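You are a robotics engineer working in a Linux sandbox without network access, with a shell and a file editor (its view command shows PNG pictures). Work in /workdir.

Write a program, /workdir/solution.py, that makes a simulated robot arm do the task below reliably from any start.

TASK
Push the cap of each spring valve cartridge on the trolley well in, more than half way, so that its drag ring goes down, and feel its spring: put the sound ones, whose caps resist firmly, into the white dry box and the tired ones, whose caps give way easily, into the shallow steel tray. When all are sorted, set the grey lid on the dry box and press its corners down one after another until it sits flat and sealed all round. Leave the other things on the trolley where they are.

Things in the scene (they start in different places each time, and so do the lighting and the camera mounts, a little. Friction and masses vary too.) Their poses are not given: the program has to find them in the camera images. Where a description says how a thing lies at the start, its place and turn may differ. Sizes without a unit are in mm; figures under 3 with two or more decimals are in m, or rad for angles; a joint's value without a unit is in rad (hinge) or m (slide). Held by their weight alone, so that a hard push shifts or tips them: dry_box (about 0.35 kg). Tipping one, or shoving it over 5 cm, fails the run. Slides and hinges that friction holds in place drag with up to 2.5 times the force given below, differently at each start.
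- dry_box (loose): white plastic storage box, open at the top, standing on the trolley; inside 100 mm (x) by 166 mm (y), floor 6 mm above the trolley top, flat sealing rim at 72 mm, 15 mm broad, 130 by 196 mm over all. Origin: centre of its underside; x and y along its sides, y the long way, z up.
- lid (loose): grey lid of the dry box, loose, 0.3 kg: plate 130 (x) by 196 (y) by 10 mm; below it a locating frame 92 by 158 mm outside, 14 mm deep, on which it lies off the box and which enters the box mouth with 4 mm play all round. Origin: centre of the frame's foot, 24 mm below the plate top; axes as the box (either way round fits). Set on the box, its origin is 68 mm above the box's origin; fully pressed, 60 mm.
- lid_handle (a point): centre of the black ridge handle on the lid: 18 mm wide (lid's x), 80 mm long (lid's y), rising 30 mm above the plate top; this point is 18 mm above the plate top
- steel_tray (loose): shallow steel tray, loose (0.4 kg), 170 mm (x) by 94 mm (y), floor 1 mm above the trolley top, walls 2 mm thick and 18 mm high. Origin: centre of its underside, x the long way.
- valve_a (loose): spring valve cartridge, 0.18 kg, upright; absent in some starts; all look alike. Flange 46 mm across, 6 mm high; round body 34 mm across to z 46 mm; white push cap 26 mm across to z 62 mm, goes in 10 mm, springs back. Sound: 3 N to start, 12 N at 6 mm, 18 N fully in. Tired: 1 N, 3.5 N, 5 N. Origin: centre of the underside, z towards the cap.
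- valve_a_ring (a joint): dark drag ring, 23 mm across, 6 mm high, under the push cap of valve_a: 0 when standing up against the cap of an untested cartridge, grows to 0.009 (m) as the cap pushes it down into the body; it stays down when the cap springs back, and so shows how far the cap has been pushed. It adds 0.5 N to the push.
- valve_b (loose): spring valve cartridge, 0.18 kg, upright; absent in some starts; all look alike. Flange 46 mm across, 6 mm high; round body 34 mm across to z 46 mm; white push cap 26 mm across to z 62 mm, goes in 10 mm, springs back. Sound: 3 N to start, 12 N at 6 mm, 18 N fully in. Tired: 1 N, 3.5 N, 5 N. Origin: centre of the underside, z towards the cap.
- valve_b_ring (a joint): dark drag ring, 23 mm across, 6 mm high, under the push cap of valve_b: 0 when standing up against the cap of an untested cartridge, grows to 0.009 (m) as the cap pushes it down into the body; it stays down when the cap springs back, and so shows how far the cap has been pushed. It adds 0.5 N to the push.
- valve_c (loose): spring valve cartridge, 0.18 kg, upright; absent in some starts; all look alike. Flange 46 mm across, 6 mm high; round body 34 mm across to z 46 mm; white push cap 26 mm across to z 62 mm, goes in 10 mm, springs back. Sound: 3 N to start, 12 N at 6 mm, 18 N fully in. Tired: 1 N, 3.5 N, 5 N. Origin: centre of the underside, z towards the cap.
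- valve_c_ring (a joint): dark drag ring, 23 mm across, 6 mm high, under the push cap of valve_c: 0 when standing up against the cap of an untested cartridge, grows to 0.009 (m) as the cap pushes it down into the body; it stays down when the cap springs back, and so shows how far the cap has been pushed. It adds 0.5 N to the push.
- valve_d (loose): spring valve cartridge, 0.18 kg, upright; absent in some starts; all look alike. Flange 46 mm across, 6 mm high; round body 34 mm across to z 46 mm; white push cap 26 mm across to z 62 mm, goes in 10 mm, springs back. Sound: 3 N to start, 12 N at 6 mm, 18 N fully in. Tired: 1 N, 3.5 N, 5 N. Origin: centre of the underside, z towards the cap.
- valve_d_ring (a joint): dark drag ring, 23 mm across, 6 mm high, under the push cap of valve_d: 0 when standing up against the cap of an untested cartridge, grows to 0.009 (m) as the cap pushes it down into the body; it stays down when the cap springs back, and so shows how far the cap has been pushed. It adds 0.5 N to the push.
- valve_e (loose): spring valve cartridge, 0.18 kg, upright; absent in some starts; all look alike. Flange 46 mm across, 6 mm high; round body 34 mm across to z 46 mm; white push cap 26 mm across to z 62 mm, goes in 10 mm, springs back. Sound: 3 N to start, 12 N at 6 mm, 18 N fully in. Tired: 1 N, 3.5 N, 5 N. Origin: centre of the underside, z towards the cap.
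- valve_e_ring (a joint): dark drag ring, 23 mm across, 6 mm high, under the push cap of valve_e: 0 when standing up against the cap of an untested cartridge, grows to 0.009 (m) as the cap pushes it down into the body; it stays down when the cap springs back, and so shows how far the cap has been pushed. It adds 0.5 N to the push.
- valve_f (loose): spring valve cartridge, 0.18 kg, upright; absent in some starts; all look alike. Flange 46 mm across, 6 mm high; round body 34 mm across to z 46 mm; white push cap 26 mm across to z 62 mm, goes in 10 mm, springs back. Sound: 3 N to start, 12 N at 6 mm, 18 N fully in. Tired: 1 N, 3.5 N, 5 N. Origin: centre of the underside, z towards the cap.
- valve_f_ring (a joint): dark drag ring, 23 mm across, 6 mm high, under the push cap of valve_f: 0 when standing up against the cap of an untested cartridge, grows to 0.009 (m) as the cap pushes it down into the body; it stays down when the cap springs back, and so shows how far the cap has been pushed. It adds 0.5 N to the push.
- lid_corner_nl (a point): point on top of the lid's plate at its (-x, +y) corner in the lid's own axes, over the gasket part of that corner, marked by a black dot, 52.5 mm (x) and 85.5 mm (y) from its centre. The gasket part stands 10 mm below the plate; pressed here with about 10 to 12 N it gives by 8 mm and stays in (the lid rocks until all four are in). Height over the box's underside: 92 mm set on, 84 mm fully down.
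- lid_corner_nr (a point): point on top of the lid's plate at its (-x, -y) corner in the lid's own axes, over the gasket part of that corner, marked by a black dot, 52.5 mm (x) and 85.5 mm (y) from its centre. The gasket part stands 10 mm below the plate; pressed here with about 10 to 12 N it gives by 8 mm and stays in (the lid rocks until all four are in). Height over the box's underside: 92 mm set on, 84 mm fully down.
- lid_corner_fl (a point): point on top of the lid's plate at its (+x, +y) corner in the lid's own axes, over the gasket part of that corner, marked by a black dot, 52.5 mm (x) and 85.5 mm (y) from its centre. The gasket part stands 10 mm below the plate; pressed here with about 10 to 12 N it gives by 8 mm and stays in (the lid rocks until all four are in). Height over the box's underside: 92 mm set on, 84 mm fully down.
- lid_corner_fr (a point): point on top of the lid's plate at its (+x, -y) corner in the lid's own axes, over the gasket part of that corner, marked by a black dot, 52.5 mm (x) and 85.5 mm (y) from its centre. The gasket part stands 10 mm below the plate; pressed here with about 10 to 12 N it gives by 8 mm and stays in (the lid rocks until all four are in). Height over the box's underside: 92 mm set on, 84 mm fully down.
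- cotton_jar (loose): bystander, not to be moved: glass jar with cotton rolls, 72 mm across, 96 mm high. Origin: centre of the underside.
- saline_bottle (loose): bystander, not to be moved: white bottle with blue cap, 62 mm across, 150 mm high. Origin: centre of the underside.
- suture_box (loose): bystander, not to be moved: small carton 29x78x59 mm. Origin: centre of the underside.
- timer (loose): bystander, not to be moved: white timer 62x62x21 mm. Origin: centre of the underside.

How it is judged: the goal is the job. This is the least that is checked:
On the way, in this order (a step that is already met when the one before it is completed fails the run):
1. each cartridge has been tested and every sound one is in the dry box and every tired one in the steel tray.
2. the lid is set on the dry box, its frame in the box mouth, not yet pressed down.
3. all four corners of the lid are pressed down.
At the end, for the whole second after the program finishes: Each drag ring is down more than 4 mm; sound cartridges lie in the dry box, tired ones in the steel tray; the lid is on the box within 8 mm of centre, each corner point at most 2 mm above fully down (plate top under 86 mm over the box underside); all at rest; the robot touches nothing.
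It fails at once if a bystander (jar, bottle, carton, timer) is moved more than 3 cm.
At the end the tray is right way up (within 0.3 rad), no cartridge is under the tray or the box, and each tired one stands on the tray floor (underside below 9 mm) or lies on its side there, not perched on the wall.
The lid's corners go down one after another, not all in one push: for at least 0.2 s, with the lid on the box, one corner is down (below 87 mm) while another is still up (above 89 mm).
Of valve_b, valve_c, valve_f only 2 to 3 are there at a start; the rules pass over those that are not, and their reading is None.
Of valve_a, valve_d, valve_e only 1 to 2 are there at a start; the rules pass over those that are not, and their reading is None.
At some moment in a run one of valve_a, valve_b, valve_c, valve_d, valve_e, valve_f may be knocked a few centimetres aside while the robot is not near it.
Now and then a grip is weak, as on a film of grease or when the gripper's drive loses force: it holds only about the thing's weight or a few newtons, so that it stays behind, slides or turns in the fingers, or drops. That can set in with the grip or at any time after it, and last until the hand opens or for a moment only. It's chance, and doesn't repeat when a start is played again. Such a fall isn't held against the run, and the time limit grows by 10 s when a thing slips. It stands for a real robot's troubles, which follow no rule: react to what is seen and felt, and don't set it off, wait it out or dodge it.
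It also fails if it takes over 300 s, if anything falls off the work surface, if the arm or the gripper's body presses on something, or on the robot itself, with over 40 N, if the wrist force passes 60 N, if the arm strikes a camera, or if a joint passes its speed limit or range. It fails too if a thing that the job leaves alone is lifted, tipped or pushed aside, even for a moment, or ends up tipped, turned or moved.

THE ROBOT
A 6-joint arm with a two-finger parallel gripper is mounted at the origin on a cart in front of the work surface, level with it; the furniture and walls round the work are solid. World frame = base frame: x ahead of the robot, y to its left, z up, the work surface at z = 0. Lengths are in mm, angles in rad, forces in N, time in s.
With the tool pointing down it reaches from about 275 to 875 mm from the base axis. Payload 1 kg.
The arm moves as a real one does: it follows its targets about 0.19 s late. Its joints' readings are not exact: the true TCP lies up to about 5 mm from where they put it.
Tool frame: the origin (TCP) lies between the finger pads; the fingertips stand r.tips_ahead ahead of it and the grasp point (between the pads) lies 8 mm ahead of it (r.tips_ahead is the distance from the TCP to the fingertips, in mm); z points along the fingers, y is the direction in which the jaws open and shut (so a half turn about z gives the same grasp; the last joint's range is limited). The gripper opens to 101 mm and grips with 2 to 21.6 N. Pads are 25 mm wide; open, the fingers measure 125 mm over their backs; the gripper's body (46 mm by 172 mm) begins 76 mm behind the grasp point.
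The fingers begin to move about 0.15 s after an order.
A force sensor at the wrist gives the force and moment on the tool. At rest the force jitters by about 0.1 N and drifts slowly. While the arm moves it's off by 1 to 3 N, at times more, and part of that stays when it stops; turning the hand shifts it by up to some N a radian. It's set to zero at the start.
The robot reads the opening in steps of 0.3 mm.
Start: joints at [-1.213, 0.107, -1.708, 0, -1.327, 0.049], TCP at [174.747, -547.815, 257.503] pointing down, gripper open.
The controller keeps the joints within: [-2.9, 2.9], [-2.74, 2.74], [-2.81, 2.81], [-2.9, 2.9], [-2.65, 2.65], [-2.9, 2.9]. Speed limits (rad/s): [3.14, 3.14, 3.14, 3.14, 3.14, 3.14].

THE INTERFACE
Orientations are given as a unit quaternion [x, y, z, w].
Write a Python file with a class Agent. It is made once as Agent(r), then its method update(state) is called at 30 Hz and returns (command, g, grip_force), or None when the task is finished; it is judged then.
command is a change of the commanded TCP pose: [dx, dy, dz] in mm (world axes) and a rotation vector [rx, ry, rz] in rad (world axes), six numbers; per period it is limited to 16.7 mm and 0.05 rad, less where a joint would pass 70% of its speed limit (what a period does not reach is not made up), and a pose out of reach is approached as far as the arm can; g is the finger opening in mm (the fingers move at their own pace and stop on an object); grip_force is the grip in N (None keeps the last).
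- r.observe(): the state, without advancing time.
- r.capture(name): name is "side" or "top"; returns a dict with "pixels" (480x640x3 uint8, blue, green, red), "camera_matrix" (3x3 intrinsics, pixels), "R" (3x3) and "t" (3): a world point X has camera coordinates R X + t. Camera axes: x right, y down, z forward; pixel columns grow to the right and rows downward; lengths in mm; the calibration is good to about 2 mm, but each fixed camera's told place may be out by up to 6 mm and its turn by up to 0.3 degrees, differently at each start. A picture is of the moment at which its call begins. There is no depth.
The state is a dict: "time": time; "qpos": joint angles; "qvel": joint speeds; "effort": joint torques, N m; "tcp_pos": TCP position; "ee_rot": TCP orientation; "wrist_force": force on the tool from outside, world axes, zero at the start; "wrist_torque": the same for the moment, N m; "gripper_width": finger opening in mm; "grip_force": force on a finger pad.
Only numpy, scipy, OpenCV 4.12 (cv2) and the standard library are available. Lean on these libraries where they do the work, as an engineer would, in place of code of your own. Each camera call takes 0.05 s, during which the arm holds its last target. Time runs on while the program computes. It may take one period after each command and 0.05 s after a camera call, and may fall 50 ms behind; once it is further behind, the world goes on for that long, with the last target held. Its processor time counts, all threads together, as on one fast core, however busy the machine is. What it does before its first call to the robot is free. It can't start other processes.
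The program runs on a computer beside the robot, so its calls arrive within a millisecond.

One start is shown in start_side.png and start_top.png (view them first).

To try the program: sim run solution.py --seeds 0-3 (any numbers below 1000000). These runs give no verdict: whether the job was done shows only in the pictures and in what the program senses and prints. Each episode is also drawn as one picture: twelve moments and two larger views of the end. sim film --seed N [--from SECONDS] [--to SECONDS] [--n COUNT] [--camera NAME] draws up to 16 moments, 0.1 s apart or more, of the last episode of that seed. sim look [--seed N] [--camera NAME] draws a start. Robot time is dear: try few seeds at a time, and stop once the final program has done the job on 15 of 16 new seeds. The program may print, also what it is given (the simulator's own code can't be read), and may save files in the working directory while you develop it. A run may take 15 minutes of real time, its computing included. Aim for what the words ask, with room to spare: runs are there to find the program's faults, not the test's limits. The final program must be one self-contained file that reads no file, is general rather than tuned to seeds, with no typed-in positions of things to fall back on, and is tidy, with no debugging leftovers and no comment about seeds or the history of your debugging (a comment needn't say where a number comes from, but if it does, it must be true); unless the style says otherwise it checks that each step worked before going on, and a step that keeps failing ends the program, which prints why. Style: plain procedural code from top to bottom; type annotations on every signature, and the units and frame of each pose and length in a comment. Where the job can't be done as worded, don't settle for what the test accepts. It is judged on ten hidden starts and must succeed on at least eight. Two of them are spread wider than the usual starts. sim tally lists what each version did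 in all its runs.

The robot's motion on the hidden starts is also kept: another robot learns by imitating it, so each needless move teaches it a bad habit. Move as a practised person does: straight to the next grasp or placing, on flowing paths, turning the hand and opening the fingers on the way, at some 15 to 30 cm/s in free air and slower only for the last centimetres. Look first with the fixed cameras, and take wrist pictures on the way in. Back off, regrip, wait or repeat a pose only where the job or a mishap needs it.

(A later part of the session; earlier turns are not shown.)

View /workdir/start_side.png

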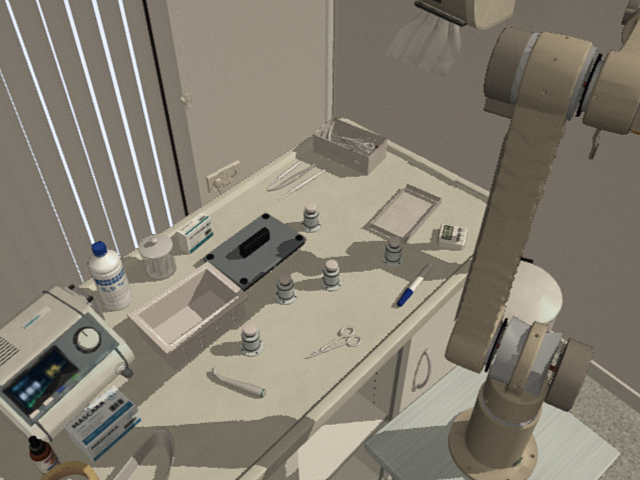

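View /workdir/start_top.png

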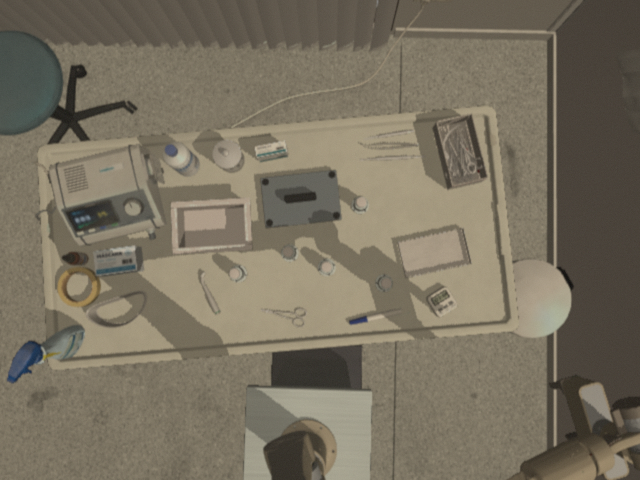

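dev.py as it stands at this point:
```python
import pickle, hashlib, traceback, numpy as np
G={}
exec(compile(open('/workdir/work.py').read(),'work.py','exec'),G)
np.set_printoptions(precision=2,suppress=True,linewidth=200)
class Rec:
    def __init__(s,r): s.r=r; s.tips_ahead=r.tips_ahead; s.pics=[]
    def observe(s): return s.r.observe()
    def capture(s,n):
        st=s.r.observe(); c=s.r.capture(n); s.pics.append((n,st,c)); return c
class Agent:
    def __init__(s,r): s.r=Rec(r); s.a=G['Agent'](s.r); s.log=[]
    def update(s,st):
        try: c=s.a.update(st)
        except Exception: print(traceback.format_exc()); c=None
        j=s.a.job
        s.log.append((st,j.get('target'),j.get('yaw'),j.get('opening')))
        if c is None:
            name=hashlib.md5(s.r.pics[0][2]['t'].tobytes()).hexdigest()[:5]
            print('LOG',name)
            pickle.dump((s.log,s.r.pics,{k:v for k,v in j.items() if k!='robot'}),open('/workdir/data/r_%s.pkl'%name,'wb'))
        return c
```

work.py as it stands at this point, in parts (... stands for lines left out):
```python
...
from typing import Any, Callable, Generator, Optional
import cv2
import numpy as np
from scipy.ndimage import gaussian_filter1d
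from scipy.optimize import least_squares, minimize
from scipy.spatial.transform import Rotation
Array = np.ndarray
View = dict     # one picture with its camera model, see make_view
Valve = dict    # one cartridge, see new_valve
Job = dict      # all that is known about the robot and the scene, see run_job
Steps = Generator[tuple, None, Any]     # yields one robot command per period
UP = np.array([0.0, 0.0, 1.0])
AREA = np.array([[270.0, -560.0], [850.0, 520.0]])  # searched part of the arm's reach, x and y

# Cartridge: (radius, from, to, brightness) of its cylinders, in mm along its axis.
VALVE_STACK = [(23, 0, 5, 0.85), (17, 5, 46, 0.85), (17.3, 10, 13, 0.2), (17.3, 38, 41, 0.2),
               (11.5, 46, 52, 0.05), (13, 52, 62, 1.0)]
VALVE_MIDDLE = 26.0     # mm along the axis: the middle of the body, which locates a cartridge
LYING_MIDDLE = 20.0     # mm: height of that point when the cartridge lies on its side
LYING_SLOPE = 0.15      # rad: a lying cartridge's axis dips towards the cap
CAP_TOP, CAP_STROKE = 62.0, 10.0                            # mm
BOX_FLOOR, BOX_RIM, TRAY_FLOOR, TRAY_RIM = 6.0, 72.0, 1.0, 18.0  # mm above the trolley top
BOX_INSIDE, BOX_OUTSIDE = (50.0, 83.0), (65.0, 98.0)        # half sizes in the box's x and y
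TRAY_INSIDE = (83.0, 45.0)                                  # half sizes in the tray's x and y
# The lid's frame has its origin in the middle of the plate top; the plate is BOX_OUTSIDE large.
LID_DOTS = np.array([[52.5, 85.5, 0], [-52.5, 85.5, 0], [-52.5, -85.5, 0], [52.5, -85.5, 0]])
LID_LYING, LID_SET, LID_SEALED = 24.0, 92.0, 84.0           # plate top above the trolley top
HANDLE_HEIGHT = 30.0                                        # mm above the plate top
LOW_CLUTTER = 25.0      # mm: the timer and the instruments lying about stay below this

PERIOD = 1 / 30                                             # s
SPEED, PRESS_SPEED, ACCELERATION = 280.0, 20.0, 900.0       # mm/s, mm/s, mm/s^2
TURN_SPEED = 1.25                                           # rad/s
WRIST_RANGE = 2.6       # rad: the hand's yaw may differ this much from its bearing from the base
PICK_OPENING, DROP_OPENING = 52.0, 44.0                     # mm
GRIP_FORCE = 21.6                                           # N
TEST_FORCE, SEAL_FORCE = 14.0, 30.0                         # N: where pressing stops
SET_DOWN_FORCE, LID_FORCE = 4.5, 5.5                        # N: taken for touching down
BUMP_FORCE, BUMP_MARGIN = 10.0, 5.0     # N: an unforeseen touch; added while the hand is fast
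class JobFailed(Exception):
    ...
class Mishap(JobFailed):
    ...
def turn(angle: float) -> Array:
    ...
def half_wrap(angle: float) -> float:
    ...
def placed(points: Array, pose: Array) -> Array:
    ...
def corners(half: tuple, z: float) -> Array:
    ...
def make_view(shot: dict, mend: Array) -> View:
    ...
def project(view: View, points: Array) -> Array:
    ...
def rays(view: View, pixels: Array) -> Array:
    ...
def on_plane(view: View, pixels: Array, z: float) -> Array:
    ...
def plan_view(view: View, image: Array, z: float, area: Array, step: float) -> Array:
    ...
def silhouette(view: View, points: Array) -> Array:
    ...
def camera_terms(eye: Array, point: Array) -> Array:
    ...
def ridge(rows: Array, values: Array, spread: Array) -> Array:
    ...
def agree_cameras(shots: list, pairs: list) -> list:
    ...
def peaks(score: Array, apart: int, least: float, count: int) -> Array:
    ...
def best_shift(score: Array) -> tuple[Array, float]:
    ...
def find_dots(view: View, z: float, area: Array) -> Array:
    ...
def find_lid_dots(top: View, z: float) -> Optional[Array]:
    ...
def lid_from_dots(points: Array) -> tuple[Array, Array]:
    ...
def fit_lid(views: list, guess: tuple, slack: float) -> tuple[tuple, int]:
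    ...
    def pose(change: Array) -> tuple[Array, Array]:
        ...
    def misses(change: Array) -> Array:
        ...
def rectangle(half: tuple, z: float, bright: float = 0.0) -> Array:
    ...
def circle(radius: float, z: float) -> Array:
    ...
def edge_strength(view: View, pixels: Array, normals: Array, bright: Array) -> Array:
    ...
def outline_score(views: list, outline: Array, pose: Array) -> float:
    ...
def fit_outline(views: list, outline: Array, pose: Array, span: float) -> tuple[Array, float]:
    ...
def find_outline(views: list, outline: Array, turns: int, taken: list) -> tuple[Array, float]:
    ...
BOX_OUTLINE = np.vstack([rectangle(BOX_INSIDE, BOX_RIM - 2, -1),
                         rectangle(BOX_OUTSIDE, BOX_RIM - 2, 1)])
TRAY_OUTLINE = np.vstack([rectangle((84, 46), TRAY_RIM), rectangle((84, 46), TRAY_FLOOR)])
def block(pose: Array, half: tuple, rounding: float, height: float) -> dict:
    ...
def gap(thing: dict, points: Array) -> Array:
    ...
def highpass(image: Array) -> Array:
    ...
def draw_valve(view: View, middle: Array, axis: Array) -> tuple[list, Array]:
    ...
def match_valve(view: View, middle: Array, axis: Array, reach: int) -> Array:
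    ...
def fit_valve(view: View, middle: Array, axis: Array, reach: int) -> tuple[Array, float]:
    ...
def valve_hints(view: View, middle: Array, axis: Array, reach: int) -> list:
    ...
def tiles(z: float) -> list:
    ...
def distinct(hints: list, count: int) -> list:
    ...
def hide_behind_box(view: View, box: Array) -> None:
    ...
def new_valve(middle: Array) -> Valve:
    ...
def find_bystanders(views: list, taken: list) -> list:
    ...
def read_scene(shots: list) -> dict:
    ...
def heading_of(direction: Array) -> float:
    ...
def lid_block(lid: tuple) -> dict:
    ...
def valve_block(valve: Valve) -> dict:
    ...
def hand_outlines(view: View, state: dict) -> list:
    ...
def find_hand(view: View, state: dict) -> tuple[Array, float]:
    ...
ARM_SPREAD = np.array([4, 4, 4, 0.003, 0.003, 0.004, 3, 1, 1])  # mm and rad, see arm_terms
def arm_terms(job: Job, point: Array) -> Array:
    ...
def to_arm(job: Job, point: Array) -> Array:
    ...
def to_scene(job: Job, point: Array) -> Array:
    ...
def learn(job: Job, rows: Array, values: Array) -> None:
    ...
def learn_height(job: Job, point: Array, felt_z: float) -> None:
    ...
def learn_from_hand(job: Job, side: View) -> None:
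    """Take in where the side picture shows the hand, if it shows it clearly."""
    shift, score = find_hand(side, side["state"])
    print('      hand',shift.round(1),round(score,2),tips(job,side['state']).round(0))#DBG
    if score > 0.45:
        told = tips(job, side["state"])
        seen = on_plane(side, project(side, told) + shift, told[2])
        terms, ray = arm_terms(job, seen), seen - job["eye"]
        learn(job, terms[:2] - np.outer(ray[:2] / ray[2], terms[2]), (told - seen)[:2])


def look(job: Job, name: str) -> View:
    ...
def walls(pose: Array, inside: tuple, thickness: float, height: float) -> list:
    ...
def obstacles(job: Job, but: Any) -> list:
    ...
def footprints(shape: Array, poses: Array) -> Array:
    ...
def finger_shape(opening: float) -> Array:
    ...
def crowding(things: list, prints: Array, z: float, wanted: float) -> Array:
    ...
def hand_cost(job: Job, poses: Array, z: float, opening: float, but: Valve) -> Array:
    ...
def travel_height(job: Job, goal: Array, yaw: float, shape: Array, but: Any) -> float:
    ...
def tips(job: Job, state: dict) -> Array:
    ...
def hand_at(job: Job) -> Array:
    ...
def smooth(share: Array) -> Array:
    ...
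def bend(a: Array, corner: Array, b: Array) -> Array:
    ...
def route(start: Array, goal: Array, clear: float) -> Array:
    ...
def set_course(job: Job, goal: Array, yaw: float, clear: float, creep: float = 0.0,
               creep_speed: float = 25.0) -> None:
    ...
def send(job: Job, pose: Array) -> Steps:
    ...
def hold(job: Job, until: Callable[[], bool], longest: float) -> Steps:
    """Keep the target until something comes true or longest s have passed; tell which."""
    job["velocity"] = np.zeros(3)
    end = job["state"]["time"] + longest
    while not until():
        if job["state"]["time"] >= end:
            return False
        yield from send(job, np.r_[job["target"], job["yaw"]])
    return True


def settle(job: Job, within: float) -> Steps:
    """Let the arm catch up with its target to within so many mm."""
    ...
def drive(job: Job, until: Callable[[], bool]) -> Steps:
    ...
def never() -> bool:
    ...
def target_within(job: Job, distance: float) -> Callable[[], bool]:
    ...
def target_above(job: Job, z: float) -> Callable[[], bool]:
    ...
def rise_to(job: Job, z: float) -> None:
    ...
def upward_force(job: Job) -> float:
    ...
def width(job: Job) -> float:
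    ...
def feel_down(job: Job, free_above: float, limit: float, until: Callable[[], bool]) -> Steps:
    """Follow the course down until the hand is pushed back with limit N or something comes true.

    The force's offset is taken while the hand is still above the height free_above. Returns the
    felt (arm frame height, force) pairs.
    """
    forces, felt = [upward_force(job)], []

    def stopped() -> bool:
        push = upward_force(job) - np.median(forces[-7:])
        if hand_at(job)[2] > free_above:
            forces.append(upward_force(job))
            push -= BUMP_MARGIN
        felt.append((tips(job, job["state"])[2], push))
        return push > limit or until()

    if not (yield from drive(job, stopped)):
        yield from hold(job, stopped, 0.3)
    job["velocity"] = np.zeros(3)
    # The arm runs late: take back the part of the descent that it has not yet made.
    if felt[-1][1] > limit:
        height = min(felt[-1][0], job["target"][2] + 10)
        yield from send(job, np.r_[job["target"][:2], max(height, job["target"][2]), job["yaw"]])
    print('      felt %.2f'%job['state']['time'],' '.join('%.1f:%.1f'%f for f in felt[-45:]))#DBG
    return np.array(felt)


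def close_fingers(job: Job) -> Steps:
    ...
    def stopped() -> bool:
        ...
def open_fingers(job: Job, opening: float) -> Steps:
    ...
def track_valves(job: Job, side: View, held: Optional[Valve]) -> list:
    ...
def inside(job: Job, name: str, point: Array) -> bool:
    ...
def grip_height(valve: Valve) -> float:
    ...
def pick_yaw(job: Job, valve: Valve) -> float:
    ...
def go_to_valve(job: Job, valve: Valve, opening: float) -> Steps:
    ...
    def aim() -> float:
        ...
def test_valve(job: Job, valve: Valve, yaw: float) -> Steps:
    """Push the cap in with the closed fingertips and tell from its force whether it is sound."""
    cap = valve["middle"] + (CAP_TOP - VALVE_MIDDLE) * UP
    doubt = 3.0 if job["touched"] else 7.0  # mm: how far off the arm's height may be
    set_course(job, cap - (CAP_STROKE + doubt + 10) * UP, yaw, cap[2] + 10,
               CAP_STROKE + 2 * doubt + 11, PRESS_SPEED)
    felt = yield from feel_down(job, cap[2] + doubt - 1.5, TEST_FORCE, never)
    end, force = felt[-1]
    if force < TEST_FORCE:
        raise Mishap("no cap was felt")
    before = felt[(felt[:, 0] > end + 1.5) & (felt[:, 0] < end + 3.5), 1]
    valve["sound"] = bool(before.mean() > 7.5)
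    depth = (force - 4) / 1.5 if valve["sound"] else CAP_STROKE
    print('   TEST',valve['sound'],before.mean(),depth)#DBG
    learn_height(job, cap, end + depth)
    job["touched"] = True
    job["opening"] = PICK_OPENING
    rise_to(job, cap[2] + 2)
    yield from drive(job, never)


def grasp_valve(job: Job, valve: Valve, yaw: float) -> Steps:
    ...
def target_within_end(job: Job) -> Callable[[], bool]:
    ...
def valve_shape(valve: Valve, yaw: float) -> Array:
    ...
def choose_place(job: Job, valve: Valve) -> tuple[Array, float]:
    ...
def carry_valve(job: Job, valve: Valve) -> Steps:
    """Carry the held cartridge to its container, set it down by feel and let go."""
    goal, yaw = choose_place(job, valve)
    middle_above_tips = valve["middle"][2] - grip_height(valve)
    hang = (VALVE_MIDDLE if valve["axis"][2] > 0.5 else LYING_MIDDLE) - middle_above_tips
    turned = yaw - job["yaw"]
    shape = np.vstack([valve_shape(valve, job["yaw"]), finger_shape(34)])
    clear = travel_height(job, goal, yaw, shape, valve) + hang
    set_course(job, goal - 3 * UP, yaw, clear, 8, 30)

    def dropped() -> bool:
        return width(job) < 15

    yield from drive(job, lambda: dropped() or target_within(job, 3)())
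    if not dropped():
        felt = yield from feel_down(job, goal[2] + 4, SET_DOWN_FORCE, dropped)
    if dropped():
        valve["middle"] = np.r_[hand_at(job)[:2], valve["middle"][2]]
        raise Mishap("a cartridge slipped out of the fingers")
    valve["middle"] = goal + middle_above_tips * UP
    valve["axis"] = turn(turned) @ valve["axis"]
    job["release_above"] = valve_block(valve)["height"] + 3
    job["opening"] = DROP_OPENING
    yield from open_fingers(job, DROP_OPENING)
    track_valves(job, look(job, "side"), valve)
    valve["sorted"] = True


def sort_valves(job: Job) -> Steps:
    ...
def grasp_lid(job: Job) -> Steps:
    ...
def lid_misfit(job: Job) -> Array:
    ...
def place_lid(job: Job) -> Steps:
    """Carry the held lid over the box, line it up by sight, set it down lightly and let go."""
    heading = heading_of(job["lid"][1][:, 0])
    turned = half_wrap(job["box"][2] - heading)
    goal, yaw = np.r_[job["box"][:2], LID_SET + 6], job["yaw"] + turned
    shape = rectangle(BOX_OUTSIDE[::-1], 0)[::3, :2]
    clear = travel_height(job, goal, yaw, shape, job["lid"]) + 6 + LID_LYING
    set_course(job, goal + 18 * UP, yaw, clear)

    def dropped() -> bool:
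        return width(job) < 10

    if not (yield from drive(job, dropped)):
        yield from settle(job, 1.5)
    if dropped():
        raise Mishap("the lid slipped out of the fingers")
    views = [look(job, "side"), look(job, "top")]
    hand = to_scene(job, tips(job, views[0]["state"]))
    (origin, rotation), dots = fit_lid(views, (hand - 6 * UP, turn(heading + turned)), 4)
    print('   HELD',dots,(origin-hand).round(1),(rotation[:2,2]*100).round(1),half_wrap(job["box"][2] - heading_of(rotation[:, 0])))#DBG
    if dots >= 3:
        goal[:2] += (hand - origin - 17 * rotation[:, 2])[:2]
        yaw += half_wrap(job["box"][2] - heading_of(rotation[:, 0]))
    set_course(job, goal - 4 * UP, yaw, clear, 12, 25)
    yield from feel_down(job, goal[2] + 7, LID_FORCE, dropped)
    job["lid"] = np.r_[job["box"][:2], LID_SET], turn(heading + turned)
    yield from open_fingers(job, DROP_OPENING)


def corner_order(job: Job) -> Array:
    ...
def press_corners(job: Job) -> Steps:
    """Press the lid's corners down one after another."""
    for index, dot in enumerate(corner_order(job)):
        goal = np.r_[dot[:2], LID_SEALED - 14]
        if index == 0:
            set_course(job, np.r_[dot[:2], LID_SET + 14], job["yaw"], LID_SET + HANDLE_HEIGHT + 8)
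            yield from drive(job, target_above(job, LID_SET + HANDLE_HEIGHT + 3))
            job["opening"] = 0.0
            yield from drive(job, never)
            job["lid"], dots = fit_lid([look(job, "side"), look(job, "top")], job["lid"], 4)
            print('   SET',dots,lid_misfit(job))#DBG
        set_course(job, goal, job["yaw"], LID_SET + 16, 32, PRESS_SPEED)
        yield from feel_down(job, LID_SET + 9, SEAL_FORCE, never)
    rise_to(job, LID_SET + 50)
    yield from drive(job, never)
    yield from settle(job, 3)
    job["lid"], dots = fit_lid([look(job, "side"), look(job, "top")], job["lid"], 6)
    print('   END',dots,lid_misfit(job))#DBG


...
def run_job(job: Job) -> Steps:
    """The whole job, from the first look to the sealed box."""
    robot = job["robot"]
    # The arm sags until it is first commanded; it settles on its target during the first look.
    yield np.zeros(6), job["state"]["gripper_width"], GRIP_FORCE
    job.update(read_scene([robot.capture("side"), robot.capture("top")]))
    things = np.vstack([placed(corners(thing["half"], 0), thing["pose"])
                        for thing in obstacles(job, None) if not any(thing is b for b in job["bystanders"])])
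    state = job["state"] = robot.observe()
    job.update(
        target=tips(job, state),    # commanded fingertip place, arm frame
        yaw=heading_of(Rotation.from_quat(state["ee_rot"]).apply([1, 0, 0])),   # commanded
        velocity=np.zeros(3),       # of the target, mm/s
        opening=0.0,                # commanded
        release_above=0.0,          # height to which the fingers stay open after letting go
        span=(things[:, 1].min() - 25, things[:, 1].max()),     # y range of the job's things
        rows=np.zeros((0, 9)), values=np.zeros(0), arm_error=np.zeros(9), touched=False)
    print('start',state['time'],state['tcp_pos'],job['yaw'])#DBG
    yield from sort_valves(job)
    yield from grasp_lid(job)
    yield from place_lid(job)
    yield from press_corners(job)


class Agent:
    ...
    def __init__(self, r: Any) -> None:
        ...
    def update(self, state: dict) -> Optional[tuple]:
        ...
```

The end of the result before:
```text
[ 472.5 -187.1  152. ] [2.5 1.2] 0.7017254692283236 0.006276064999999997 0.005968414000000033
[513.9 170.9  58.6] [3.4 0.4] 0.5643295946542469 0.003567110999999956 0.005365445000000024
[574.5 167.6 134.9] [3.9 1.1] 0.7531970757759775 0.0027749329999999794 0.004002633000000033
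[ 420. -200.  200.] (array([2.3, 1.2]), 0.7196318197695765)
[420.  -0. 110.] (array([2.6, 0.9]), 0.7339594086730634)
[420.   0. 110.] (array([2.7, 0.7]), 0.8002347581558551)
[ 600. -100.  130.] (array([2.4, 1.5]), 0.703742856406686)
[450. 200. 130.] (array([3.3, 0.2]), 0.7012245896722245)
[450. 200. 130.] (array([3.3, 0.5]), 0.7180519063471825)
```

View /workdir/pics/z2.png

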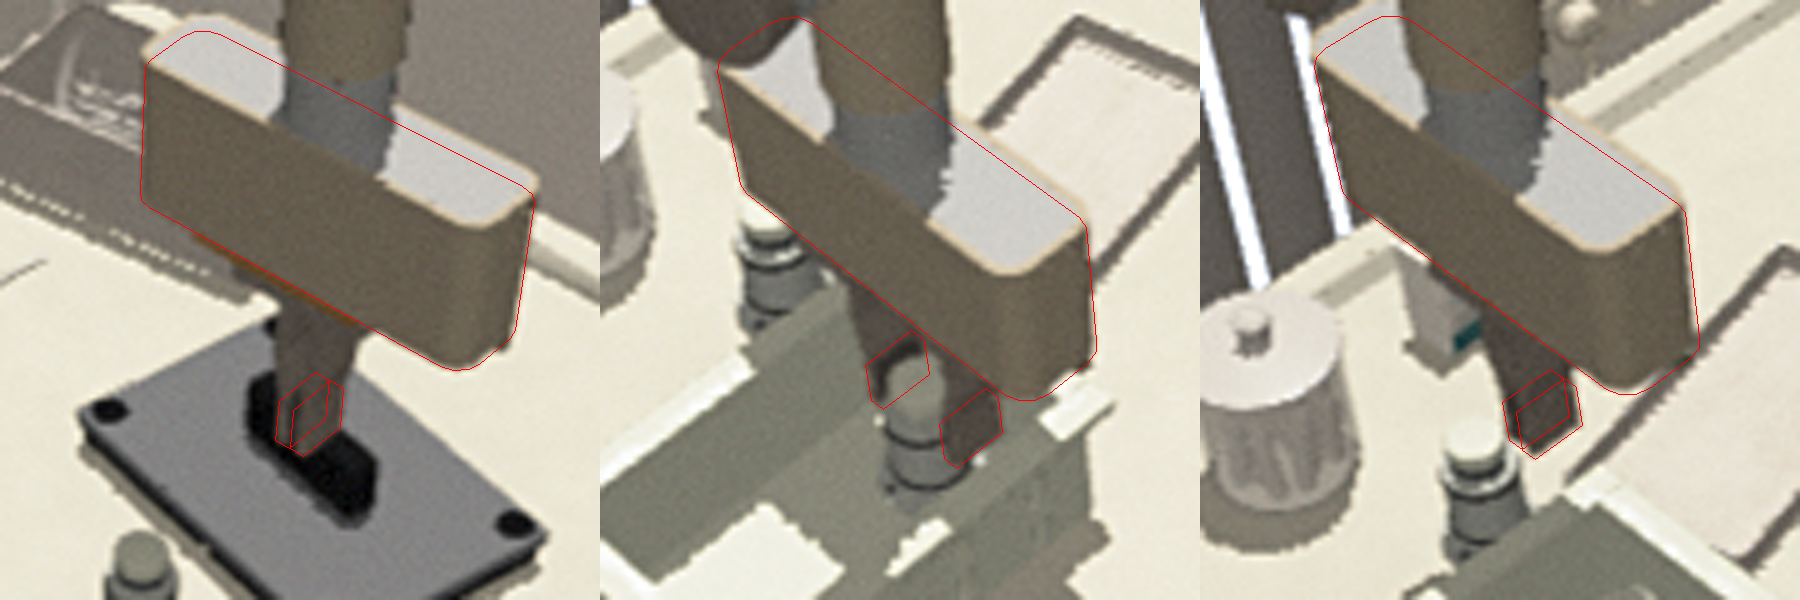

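```bash
cd /workdir; python3 - <<'E'
s=open('work.py').read()
def rep(a,b):
    global s
    assert s.count(a)==1,(a,s.count(a)); s=s.replace(a,b)
rep('''    # The arm sags until it is first commanded; it settles on its target during the first look.
    yield np.zeros(6), job["state"]["gripper_width"], GRIP_FORCE
''','')
rep("target=tips(job, state),    # commanded fingertip place, arm frame","target=START_TCP - robot.tips_ahead * UP,   # commanded fingertip place, arm frame")
rep("PERIOD = 1 / 30 ","""# The arm's target at the start (arm frame); it sags some mm below this until it first moves.
START_TCP = np.array([174.747, -547.815, 257.503])
PERIOD = 1 / 30 """)
rep("280.0, 20.0, 900.0","280.0, 28.0, 900.0")
rep('''cap - (CAP_STROKE + doubt + 10) * UP, yaw, cap[2] + 10,
               CAP_STROKE + 2 * doubt + 11, PRESS_SPEED)
    felt = yield from feel_down(job, cap[2] + doubt - 1.5, TEST_FORCE, never)''','''cap - 35 * UP, yaw, cap[2] + 10, 35 + doubt, PRESS_SPEED)
    felt = yield from feel_down(job, cap[2] + doubt - 1, TEST_FORCE,
                                lambda: hand_at(job)[2] < cap[2] - CAP_STROKE - doubt - 1)''')
rep("CAP_TOP, CAP_STROKE = 62.0, 10.0 ","CAP_TOP, CAP_STROKE = 62.0, 9.0  ")
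rep("LID_SEALED - 14]","LID_SEALED - 35]"); rep("LID_SET + 16, 32,","LID_SET + 16, 49,")
rep('''        learn(job, terms[:2] - np.outer(ray[:2] / ray[2], terms[2]), (told - seen)[:2])''','''        trust = 1 / (1 + 3 * np.linalg.norm(side["state"]["qvel"][:3]))   # less while it moves
        rows = terms[:2] - np.outer(ray[:2] / ray[2], terms[2])
        learn(job, trust * rows, trust * (told - seen)[:2])''')
rep('''    yield from open_fingers(job, DROP_OPENING)
    track_valves(job, look(job, "side"), valve)
''','''    yield from send(job, np.r_[job["target"], job["yaw"]])
    side = look(job, "side")
    learn_from_hand(job, side)
    track_valves(job, side, valve)
    yield from open_fingers(job, DROP_OPENING)
''')
rep("set_course(job, goal - 3 * UP, yaw, clear, 8, 30)","set_course(job, goal - 6 * UP, yaw, clear, 10, 30)")
rep("set_course(job, goal - 4 * UP, yaw, clear, 12, 25)","set_course(job, goal - 8 * UP, yaw, clear, 16, 30)")
rep("felt[-45:]","felt[-45::2]")
open('work.py','w').write(s)
E
sim run dev.py --seeds 1
```

```text
seed 1: ran (38.66 s, 0.88 s of it while the program computed)
  peaks (forces smoothed over 0.04 s; joint_speed as a share of its limit): {'wrist_N': 37.77, 'joint_speed': 0.52}
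  printed:
    box 0.6233336315309833 tray 0.6276411548929699
       v 0.74 0.74 [-0.27  0.16]
       v 0.77 0.77 [0.07 0.01]
       v 0.74 0.75 [ 0.56 -0.71]
       v 0.14 0.51 [2.41 0.18]
       v 0.26 0.54 [ 5.55 -4.73]
       v 0.23 0.42 [-4.65  5.16]
       v 0.11 0.51 [-3.24  3.43]
    start 0.975 [ 173.31 -541.89  249.75] -1.2626521253487322
          hand [0.8 2.7] 0.68 [ 474. -178.  125.]
          learn 3.04 [ 2.6 -1.6] surprise [ 2.6 -1.6]
          track [630. 170.  26.] [0. 0.] 0.77
          track [ 512. -134.   26.] [-0.3 -0. ] 0.65
          track [504.   5.  26.] [ 0.3 -0.4] 0.76
          felt 4.19 124.9:-5.0 112.9:-5.0 106.2:-4.9 97.8:-5.0 87.7:-5.1 78.3:-5.4 72.4:-5.9 69.7:-5.1 67.9:0.1 66.0:0.2 64.6:3.1 64.4:5.0 62.7:7.4 61.6:9.0 60.7:10.7 59.4:12.1 58.5:14.1
       TEST True 10.32002939214226 6.703387481472976
          learn 4.19 [3.2] surprise [2.3]
          felt 4.99 65.0:0.0 64.0:-1.0 65.3:-0.4 65.0:0.5 60.8:0.4 52.3:-0.3 42.2:-1.0
          closed 5.39 33.528000000000006 21.599100530147552
          felt 7.92 131.3:-5.0 126.6:-5.0 119.7:-5.7 110.4:-4.9 98.1:-3.9 82.7:-5.2 66.8:-5.4 53.9:-6.8 45.1:-6.4 40.2:-4.3 37.6:-3.1 35.6:1.3 33.5:5.1
          hand [1.8 2. ] 0.61 [511. 177.  34.]
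          learn 7.96 [ 6.3 -0.2] surprise [0.5 1.7]
          track [630. 170.  26.] [-0.1 -0.5] 0.69
          track [504.   5.  26.] [ 0. -0.] 0.77
          hand [2.  2.5] 0.7 [568. 175. 109.]
          learn 8.94 [ 2.2 -0.2] surprise [ 0.3 -0. ]
          track [630. 169.  26.] [0.  0.3] 0.74
          track [504.   5.  26.] [-0. -0.] 0.77
          felt 10.16 108.6:-5.0 106.4:-4.9 103.4:-3.3 97.3:-3.2 87.6:-5.4 77.4:-6.2 70.2:-6.9 67.1:-5.4 66.1:0.8 65.0:2.7 64.1:3.5 62.8:4.0 60.9:5.1 59.0:5.4 57.0:6.0 56.1:8.5 55.9:13.9 56.0:15.5
       TEST False 5.589394003588078 9.0
          learn 10.16 [3.] surprise [0.3]
          felt 10.96 65.0:0.0 64.8:-1.7 62.8:-2.4 62.6:-1.7 60.7:-0.5 53.2:-0.4 42.1:-2.0
          closed 11.36 33.528000000000006 21.597067415714264
          felt 13.19 124.6:-5.0 122.9:-5.3 118.9:-4.2 111.6:-4.3 100.9:-4.8 86.4:-5.7 70.0:-6.0 55.2:-5.5 44.1:-6.2 37.3:-6.1 33.9:-4.2 31.9:1.1 29.9:0.8 28.9:4.3
          hand [2.  2.2] 0.6 [599.  84.  29.]
          learn 13.22 [ 7.8 -0.4] surprise [0.8 0.5]
          track [504.   5.  26.] [-0. -0.] 0.76
          hand [1.3 2.5] 0.78 [559.  48. 109.]
          learn 14.21 [ 2.2 -0.7] surprise [-0.1 -0.3]
          track [592.  83.  27.] [3.  0.4] 0.5
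          track [504.   5.  26.] [0. 0.] 0.77
          felt 15.32 109.4:-5.0 108.5:-5.6 105.8:-5.0 100.2:-5.5 90.6:-5.7 80.9:-6.5 74.0:-5.6 70.2:-4.6 67.7:-4.5 65.2:0.9 64.4:4.3 63.4:6.9 61.6:8.7 60.8:10.6 59.6:11.7 58.5:13.3
       TEST True 10.845126480034132 6.8277333772685855
          learn 15.32 [2.8] surprise [-0.2]
          felt 16.12 64.1:0.0 63.2:-0.2 64.9:1.0 64.4:1.3 59.9:2.1 52.1:1.6 42.5:0.2
          closed 16.52 33.528000000000006 21.59912645816803
          felt 18.99 129.4:-5.0 124.0:-4.5 116.5:-4.8 106.3:-5.1 93.4:-5.4 78.1:-5.7 62.7:-5.4 50.5:-6.8 42.7:-6.2 38.8:-4.5 36.9:-4.1 35.1:1.0 33.7:3.2 33.7:6.0
          hand [1.9 2.1] 0.63 [497. 284.  34.]
          learn 19.02 [6.4 0.3] surprise [-0.1 -0. ]
          track [592.  83.  27.] [2.2 1. ] 0.67
          hand [1.  2.4] 0.71 [ 531. -183.  118.]
          learn 21.48 [ 2.6 -1.3] surprise [-0.3 -0.3]
          felt 22.02 117.5:-5.0 114.0:-4.6 110.4:-3.5 103.3:-2.0 90.8:-5.1 75.5:-5.9 61.8:-7.7 51.3:-1.4
          closed 22.49 18.034 21.59549832344055
       HELD 5 [ 1.2  0.1 -8.3] [0.9 0.3] 0.002005101900576456
          felt 26.06 119.6:-5.0 119.3:-5.1 118.9:-5.3 118.0:-4.9 115.2:-4.9 110.9:-5.4 107.1:-0.8 105.0:-0.0 103.6:-0.2 102.7:3.9 102.5:5.8
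          misfit [ 2.  -0.4] 0.002 89.7 [-0.3 -0.7]
       SET 6 [2.16 0.54]
          felt 28.69 124.9:-5.0 111.2:-5.7 110.3:-4.4 108.3:-4.7 104.4:-5.1 100.9:-0.3 98.7:-0.2 97.1:0.4 95.2:-0.4 94.7:5.1 94.7:8.5 94.4:11.2 93.1:12.3 91.5:12.9 89.7:13.1 87.9:19.4 87.8:18.5 87.8:22.7 87.7:26.1 87.6:29.8
          felt 31.39 97.3:0.1 96.0:-0.1 95.1:0.8 95.0:4.5 94.9:7.6 93.6:8.5 91.9:9.0 90.2:8.8 88.4:8.8 87.4:10.6 87.4:14.6 87.3:17.0 87.2:19.2 87.2:21.1 87.2:23.3 87.2:25.3 87.1:25.6 87.1:26.4 86.9:27.6 86.7:28.1 86.4:29.2 86.0:29.5 85.6:30.2
          felt 34.26 101.8:-0.1 100.2:-0.2 99.2:0.7 97.3:0.5 95.4:3.8 95.4:5.1 95.2:7.8 94.2:9.1 92.6:9.3 91.3:9.4 89.8:9.8 88.4:10.5 87.7:13.0 87.7:15.9 87.6:18.4 87.5:20.4 87.5:22.6 87.5:24.2 87.5:25.5 87.4:26.9 87.3:28.5 87.2:29.5 87.0:30.4
          felt 36.49 125.4:-4.9 126.2:-5.8 125.3:-4.2 121.5:-5.6 115.2:-5.8 108.5:-6.2 103.8:-5.5 101.2:1.0 99.1:1.2 96.6:0.7 95.1:2.9 95.1:6.5 94.3:8.9 92.3:8.7 90.2:9.0 88.2:9.1 86.8:10.6 86.8:14.3 86.8:18.0 86.7:21.5 86.7:24.8 86.6:28.2 86.6:31.7
          misfit [1.9 0.8] 0.015 83.1 [-0.1  0.4]
       END 8 [3.1 1.5]
    LOG f9e6f
seed 1 drawn, picture: /workdir/pics/film_16_1.png
1 run
```

View /workdir/pics/film_16_1.png

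```bash
cd /workdir; python3 -c "
import pickle,numpy as np
from scipy.spatial.transform import Rotation as Ro
np.set_printoptions(precision=1,suppress=True,linewidth=200)
log,pics,j=pickle.load(open('data/r_f9e6f.pkl','rb'))
for st,t,y,o in log[::2]:
  z=Ro.from_quat(st['ee_rot']).apply([0,0,1])
  if t is not None and (24.8<st['time']<26.5 or 29.6<st['time']<32.6 or 7.3<st['time']<8.5): print('%.3f'%st['time'],st['tcp_pos']+19*z,t,st['tcp_pos']+19*z-t,z[:2]*100,st['wrist_force'],'%.1f %.1f'%(st['gripper_width'],st['grip_force']))
"
```

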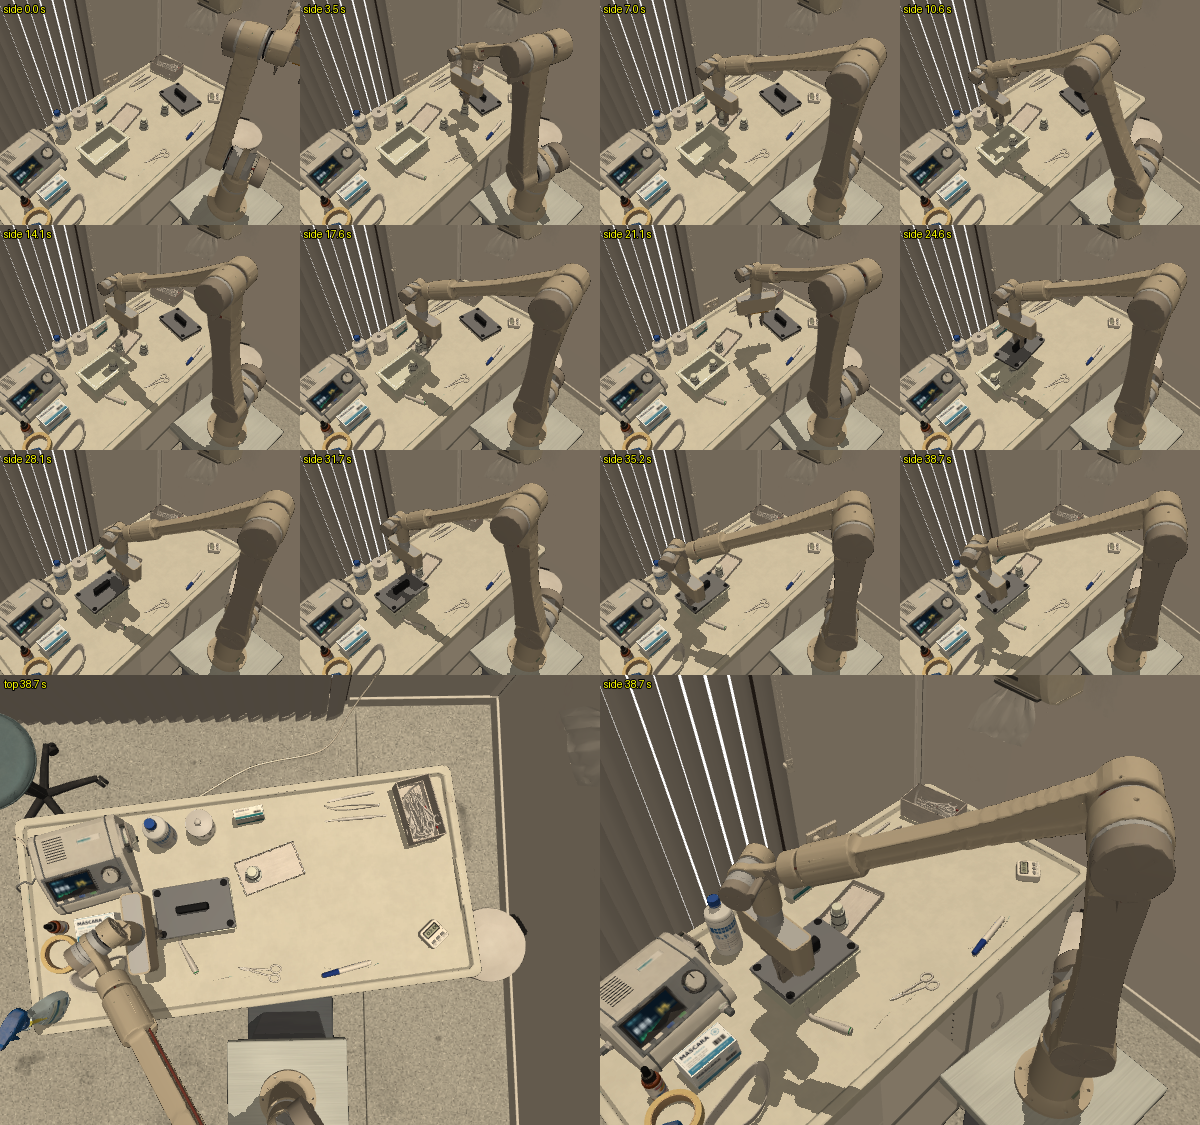

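```text
7.358 [511.4 174.8  98.1] [509.5 176.1  49.9] [ 1.9 -1.2 48.2] [0.5 0.3] [-1.7  0.  -0.4] 33.5 21.6
7.425 [511.  176.1  82.7] [509.5 176.1  41.6] [ 1.6 -0.  41.1] [0.3 0.2] [-0.6  0.1 -1.6] 33.5 21.6
7.492 [509.3 175.9  66.8] [509.5 176.1  37.3] [-0.2 -0.2 29.5] [-0.1  0. ] [-0.6 -0.5 -1.8] 33.5 21.6
7.558 [508.1 175.5  53.9] [509.5 176.1  35.3] [-1.4 -0.6 18.6] [-0.4 -0.1] [-1.3 -0.7 -3.2] 33.5 21.6
7.625 [508.  175.5  45.1] [509.5 176.1  33.3] [-1.4 -0.6 11.8] [-0.4 -0.1] [-1.3 -0.3 -3.2] 33.5 21.6
7.692 [508.7 175.7  40.2] [509.5 176.1  31.3] [-0.8 -0.4  9. ] [-0.3 -0.1] [-0.9 -0.7 -2.4] 33.5 21.6
7.758 [509.9 176.1  37.6] [509.5 176.1  29.3] [0.4 0.  8.3] [0. 0.] [-0.5 -0.8 -1.2] 33.5 21.6
7.825 [510.7 176.4  35.6] [509.5 176.1  27.3] [1.2 0.3 8.3] [0.2 0.1] [-0.8  0.4 -1.1] 33.5 21.6
7.892 [510.7 176.4  33.5] [509.5 176.1  33.5] [1.2 0.3 0. ] [0.2 0. ] [-0.9 -1.2  2.7] 33.5 21.6
7.958 [511.  176.6  33.5] [509.5 176.1  33.5] [ 1.5  0.5 -0. ] [0.2 0. ] [-2.8 -1.   5.1] 33.5 21.6
8.075 [511.  176.6  33.6] [509.5 176.1  33.5] [1.5 0.5 0. ] [0.3 0.1] [-2.1 -0.8  3.1] 33.5 21.6
8.142 [511.4 176.7  33. ] [509.5 176.1  36.5] [ 1.9  0.7 -3.6] [0.5 0.1] [-0.2  0.   0.3] 38.4 0.0
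8.208 [509.8 176.1  32.7] [509.5 176.1  43.5] [  0.3  -0.  -10.9] [0.1 0. ] [-1.   0.2 -0.5] 42.7 0.0
8.275 [509.1 175.9  33.3] [509.5 176.1  54.5] [ -0.3  -0.2 -21.2] [-0.1 -0. ] [-0.9  0.1 -0.6] 43.7 0.0
8.342 [507.9 175.3  36.3] [509.5 176.1  69.5] [ -1.5  -0.8 -33.2] [-0.3 -0.2] [-0.6 -0.7 -0.9] 43.9 0.0
8.408 [506.8 175.   42.5] [509.5 176.1  83.6] [ -2.7  -1.1 -41.1] [-0.6 -0.2] [-0.3 -0.3 -0.7] 43.9 0.0
8.475 [507.  175.   53.1] [511.6 176.   93.4] [ -4.6  -1.  -40.3] [-0.6 -0.2] [-0.6 -0.  -1.8] 43.9 0.0
24.858 [504.2 201.  136.7] [503.1 230.2 120.8] [  1.1 -29.2  15.9] [0.  0.2] [-0.   0.9 -2.1] 18.0 21.6
24.925 [503.3 214.1 132.5] [503.1 230.4 118.8] [  0.1 -16.3  13.7] [0.  0.3] [-0.3  1.1 -2.8] 18.0 21.6
24.992 [502.2 222.5 127.3] [503.1 230.4 118.8] [-0.9 -8.   8.4] [-0.1  0.2] [ 0.3  0.8 -3.5] 18.0 21.6
25.058 [500.9 226.2 122.3] [503.1 230.4 118.8] [-2.2 -4.2  3.5] [-0.4  0.1] [-1.   0.5 -3.4] 18.0 21.6
25.125 [500.7 227.6 119.5] [503.1 230.4 118.8] [-2.4 -2.8  0.7] [-0.5 -0.1] [-0.5  0.1 -3.3] 18.0 21.6
25.192 [501.7 228.6 119. ] [503.1 230.4 118.8] [-1.5 -1.9  0.2] [-0.3 -0.1] [-0.4 -0.3 -2.9] 18.0 21.6
25.258 [502.9 229.4 119.6] [503.1 230.4 117.8] [-0.2 -1.   1.7] [0. 0.] [-0.4  0.1 -2.5] 18.0 21.6
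25.425 [503.2 229.9 119.3] [502.5 230.4 112.9] [ 0.7 -0.5  6.4] [0. 0.] [-0.9 -0.  -2.6] 18.0 21.6
25.492 [503.3 230.  118.9] [501.9 230.3 108.9] [ 1.4 -0.2 10. ] [0. 0.] [-0.9 -0.4 -2.9] 18.0 21.6
25.558 [504.5 230.8 118. ] [501.8 230.3 106.9] [ 2.8  0.5 11.1] [0.4 0.2] [-0.4 -0.2 -2.6] 18.0 21.6
25.625 [504.8 231.2 115.2] [501.7 230.3 104.9] [ 3.   0.9 10.2] [0.5 0.2] [ 0.2 -0.1 -2.6] 18.0 21.6
25.692 [502.8 230.4 110.9] [501.7 230.3 102.9] [1.  0.2 8. ] [0.1 0. ] [-0.4 -0.  -3.1] 18.0 21.6
25.758 [501.4 229.9 107.1] [501.7 230.3 100.9] [-0.3 -0.3  6.2] [-0.2 -0.1] [-1.  -0.3 -3.5] 18.0 21.6
25.825 [501.6 230.  105. ] [501.7 230.3  98.9] [-0.2 -0.2  6.1] [-0.1 -0.1] [-0.7 -0.1 -2.7] 18.0 21.6
25.892 [502.1 230.4 103.6] [501.7 230.3  96.9] [0.4 0.1 6.6] [0.1 0. ] [-0.5  0.2 -2.9] 18.0 21.6
25.958 [502.3 230.3 102.7] [501.7 230.3  94.9] [0.5 0.1 7.7] [0. 0.] [-2.2 -0.8  1.2] 18.0 21.6
26.025 [503.  230.7 102.5] [501.7 230.3 102.5] [1.2 0.4 0. ] [0.2 0. ] [-2.8 -1.6  3.1] 18.0 21.6
26.092 [503.  230.7 102.5] [501.7 230.3 102.5] [ 1.3  0.5 -0. ] [0.2 0. ] [-4.7 -2.3  8. ] 18.0 21.6
26.158 [503.  230.7 102.5] [501.7 230.3 102.5] [ 1.3  0.5 -0. ] [0.2 0. ] [-4.1 -2.   6.5] 18.0 21.6
26.225 [503.2 230.8 102.4] [501.7 230.3 102.5] [ 1.5  0.6 -0.1] [0.4 0.1] [-1.2 -1.1  0.7] 18.5 0.1
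26.292 [502.9 230.8 101.5] [501.7 230.3 105.5] [ 1.1  0.6 -4.1] [0.3 0.1] [-0.5 -0.1 -0.5] 24.6 0.0
26.358 [501.8 230.2 101.7] [501.7 230.3 112.5] [  0.1  -0.1 -10.8] [-0. -0.] [-1.1 -0.5 -0.4] 33.5 0.0
26.425 [502.2 230.4 102.9] [501.7 230.3 123.5] [  0.5   0.1 -20.6] [ 0.1 -0. ] [-0.2 -0.1 -0.4] 41.1 0.0
26.492 [500.3 229.4 105.4] [501.2 229.  133.6] [ -0.9   0.4 -28.2] [-0.4 -0.2] [-1.  -0.2 -1.5] 43.2 0.0
29.658 [562.  151.7 108.2] [566.9 152.6  97.8] [-4.9 -0.8 10.4] [-0. -0.] [ 0.9  0.1 -0.6] 0.5 0.0
29.725 [563.1 151.7 102.1] [566.9 152.6  96. ] [-3.8 -0.9  6.1] [-0.5 -0.1] [-0.6  0.2 -0.6] 0.5 0.0
29.792 [564.1 151.9  98.8] [566.9 152.6  94.1] [-2.8 -0.7  4.7] [-0.5 -0.1] [-1.1 -0.1 -0.7] 0.5 0.0
29.858 [565.6 152.3  97.7] [566.9 152.6  92.2] [-1.2 -0.2  5.4] [-0.2 -0.1] [-0.2 -0.   0.3] 0.5 0.0
29.925 [566.6 152.7  96.7] [566.9 152.6  90.4] [-0.2  0.1  6.3] [0. 0.] [-0.5 -0.3  0.3] 0.5 0.0
29.992 [567.  152.8  95.1] [566.9 152.6  88.5] [0.1 0.2 6.6] [0.1 0. ] [-0.5 -0.  -0.1] 0.5 0.0
30.058 [568.1 153.1  95. ] [566.9 152.6  86.6] [1.2 0.5 8.4] [0.3 0.1] [-1.8 -0.4  2.6] 0.5 1.0
30.125 [568.2 153.1  95. ] [566.9 152.6  84.8] [ 1.3  0.6 10.2] [0.2 0.1] [-3.3 -0.5  6.5] 0.5 3.1
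30.192 [568.2 153.1  94.4] [566.9 152.6  82.9] [ 1.4  0.5 11.5] [0.2 0. ] [-4.6 -0.8  8.1] 0.5 4.0
30.258 [568.3 152.9  92.7] [566.9 152.6  81. ] [ 1.4  0.4 11.7] [ 0.2 -0. ] [-4.3 -1.   8.7] 0.5 4.3
30.325 [568.4 152.8  91. ] [566.9 152.6  79.2] [ 1.5  0.2 11.9] [ 0.2 -0. ] [-4.1 -1.1  8.7] 0.5 4.4
30.392 [568.4 152.7  89.3] [566.9 152.6  77.3] [ 1.5  0.1 12. ] [ 0.2 -0. ] [-4.2 -0.8  8.9] 0.5 4.4
30.458 [568.4 152.6  87.5] [566.9 152.6  75.4] [ 1.6  0.1 12. ] [ 0.2 -0.1] [-4.  -1.3 10.5] 0.5 5.8
30.525 [568.6 152.6  87.4] [566.9 152.6  73.6] [ 1.7  0.1 13.8] [ 0.2 -0.1] [-5.4 -1.4 12.9] 0.5 6.4
30.592 [569.  152.7  87.3] [566.9 152.6  71.7] [ 2.1  0.1 15.6] [ 0.2 -0.1] [-6.3 -1.8 15.8] 0.5 7.9
30.658 [569.8 152.8  87.2] [566.9 152.6  69.8] [ 3.   0.2 17.4] [ 0.4 -0.1] [-7.  -1.9 18.1] 0.5 9.0
30.725 [570.9 152.9  87.2] [566.9 152.6  68. ] [ 4.   0.3 19.2] [ 0.6 -0.1] [-7.4 -2.  20.3] 0.5 10.1
30.792 [572.1 153.1  87.2] [566.9 152.6  66.1] [ 5.2  0.5 21.1] [ 0.9 -0.1] [-7.7 -2.7 22.9] 0.5 11.1
30.858 [573.9 153.3  87.2] [566.9 152.6  64.2] [ 7.   0.7 22.9] [1.4 0. ] [-7.2 -2.8 24.3] 0.5 11.9
30.925 [576.3 153.6  87.2] [566.9 152.6  62.4] [ 9.4  1.  24.8] [2.  0.1] [-5.8 -3.  25.1] 0.5 12.4
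30.992 [578.8 153.9  87.1] [566.9 152.6  60.5] [11.9  1.4 26.6] [2.6 0.2] [-4.7 -3.3 26.4] 0.5 12.9
31.058 [581.1 154.2  87. ] [566.9 152.6  58.6] [14.2  1.7 28.3] [3.2 0.3] [-4.6 -2.7 27.3] 0.5 13.3
31.125 [583.5 154.5  86.8] [566.9 152.6  56.8] [16.7  2.  30. ] [3.8 0.4] [-3.3 -3.2 28. ] 0.5 13.7
31.192 [586.1 154.9  86.5] [566.9 152.6  54.9] [19.2  2.3 31.6] [4.4 0.5] [-2.2 -2.6 28.7] 0.5 13.9
31.258 [588.7 155.2  86.2] [566.9 152.6  53. ] [21.8  2.7 33.2] [5.1 0.7] [-1.2 -2.8 29.4] 0.5 14.1
31.325 [591.1 155.5  85.8] [566.9 152.6  51.9] [24.3  3.  34. ] [5.7 0.8] [-0.5 -2.9 29.4] 0.5 14.3
31.392 [593.5 155.9  85.4] [566.9 152.6  62.9] [26.6  3.3 22.5] [6.3 0.9] [ 0.7 -2.8 30.3] 0.5 14.5
31.458 [595.6 156.2  85. ] [566.9 152.6  67.9] [28.7  3.6 17.1] [6.8 1. ] [ 3.  -2.7 28.3] 0.5 13.8
31.525 [593.6 155.9  85.5] [566.9 152.6  76.9] [26.7  3.3  8.6] [6.3 1. ] [ 2.6 -1.6 24.7] 0.5 12.4
31.592 [586.3 154.9  86.6] [566.9 152.6  89.9] [19.4  2.3 -3.3] [4.3 0.6] [-2.1 -2.  24.1] 0.5 11.8
31.658 [578.1 153.8  87.2] [566.9 152.6 104.6] [ 11.2   1.2 -17.4] [2.3 0.3] [-5.  -2.1 19.2] 0.5 9.5
31.725 [570.3 152.9  87.3] [566.5 155.2 115.2] [  3.8  -2.3 -27.8] [0.5 0.1] [-6.6 -1.2 10.8] 0.5 5.5
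31.792 [568.7 152.5  89.4] [565.3 163.9 123.4] [  3.4 -11.4 -34. ] [0.4 0.1] [ 0.3 -0.  -1.2] 0.5 0.0
31.858 [564.4 151.2  98. ] [563.3 178.7 129.4] [  1.1 -27.5 -31.4] [-0.7 -0.3] [-2.7 -2.1 -0.5] 0.5 0.0
31.925 [567.  156.2 110. ] [560.8 196.9 133. ] [  6.1 -40.7 -23. ] [ 0.1 -0.1] [ 0.3 -1.2 -0.4] 0.5 0.0
31.992 [566.5 165.1 120.3] [558.3 215.3 134.7] [  8.2 -50.2 -14.5] [ 0.3 -0. ] [-1.1 -1.7  0.6] 0.5 0.0
32.058 [564.7 178.9 126.4] [555.8 233.8 135.3] [  8.8 -54.9  -8.9] [0.3 0. ] [-0.4 -0.8  0.1] 0.5 0.0
32.125 [561.8 195.1 130.2] [553.3 252.3 135.1] [  8.4 -57.2  -4.8] [0.1 0. ] [-0.9 -1.1 -0.5] 0.5 0.0
32.192 [559.6 212.4 133. ] [550.8 270.7 133.9] [  8.8 -58.3  -0.9] [0.2 0.1] [-1.1 -0.4  0.4] 0.5 0.0
32.258 [557.2 230.6 134.4] [548.3 289.  131.2] [  8.9 -58.4   3.2] [0.2 0.1] [-2.2 -0.3  0.4] 0.5 0.0
32.325 [554.5 248.9 134.2] [546.  305.8 126.2] [  8.4 -56.9   8.1] [0.1 0.1] [-1.1  0.2 -0. ] 0.5 0.0
32.392 [551.9 267.2 133. ] [544.5 317.1 118.8] [  7.4 -49.9  14.2] [0.1 0.1] [-0.2 -0.  -1. ] 0.5 0.0
32.458 [549.4 285.3 130.4] [543.8 322.1 109.8] [  5.6 -36.8  20.6] [0.1 0.1] [-1.2  0.8  0.6] 0.5 0.0
32.525 [547.3 301.3 125.8] [543.8 322.5 103. ] [  3.5 -21.2  22.8] [0.2 0.2] [-0.4  0.4  0.3] 0.5 0.0
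32.592 [545.3 312.5 118.8] [543.8 322.5 100.2] [  1.6 -10.   18.7] [0.1 0.2] [-0.5  0.8 -0.3] 0.5 0.0
```

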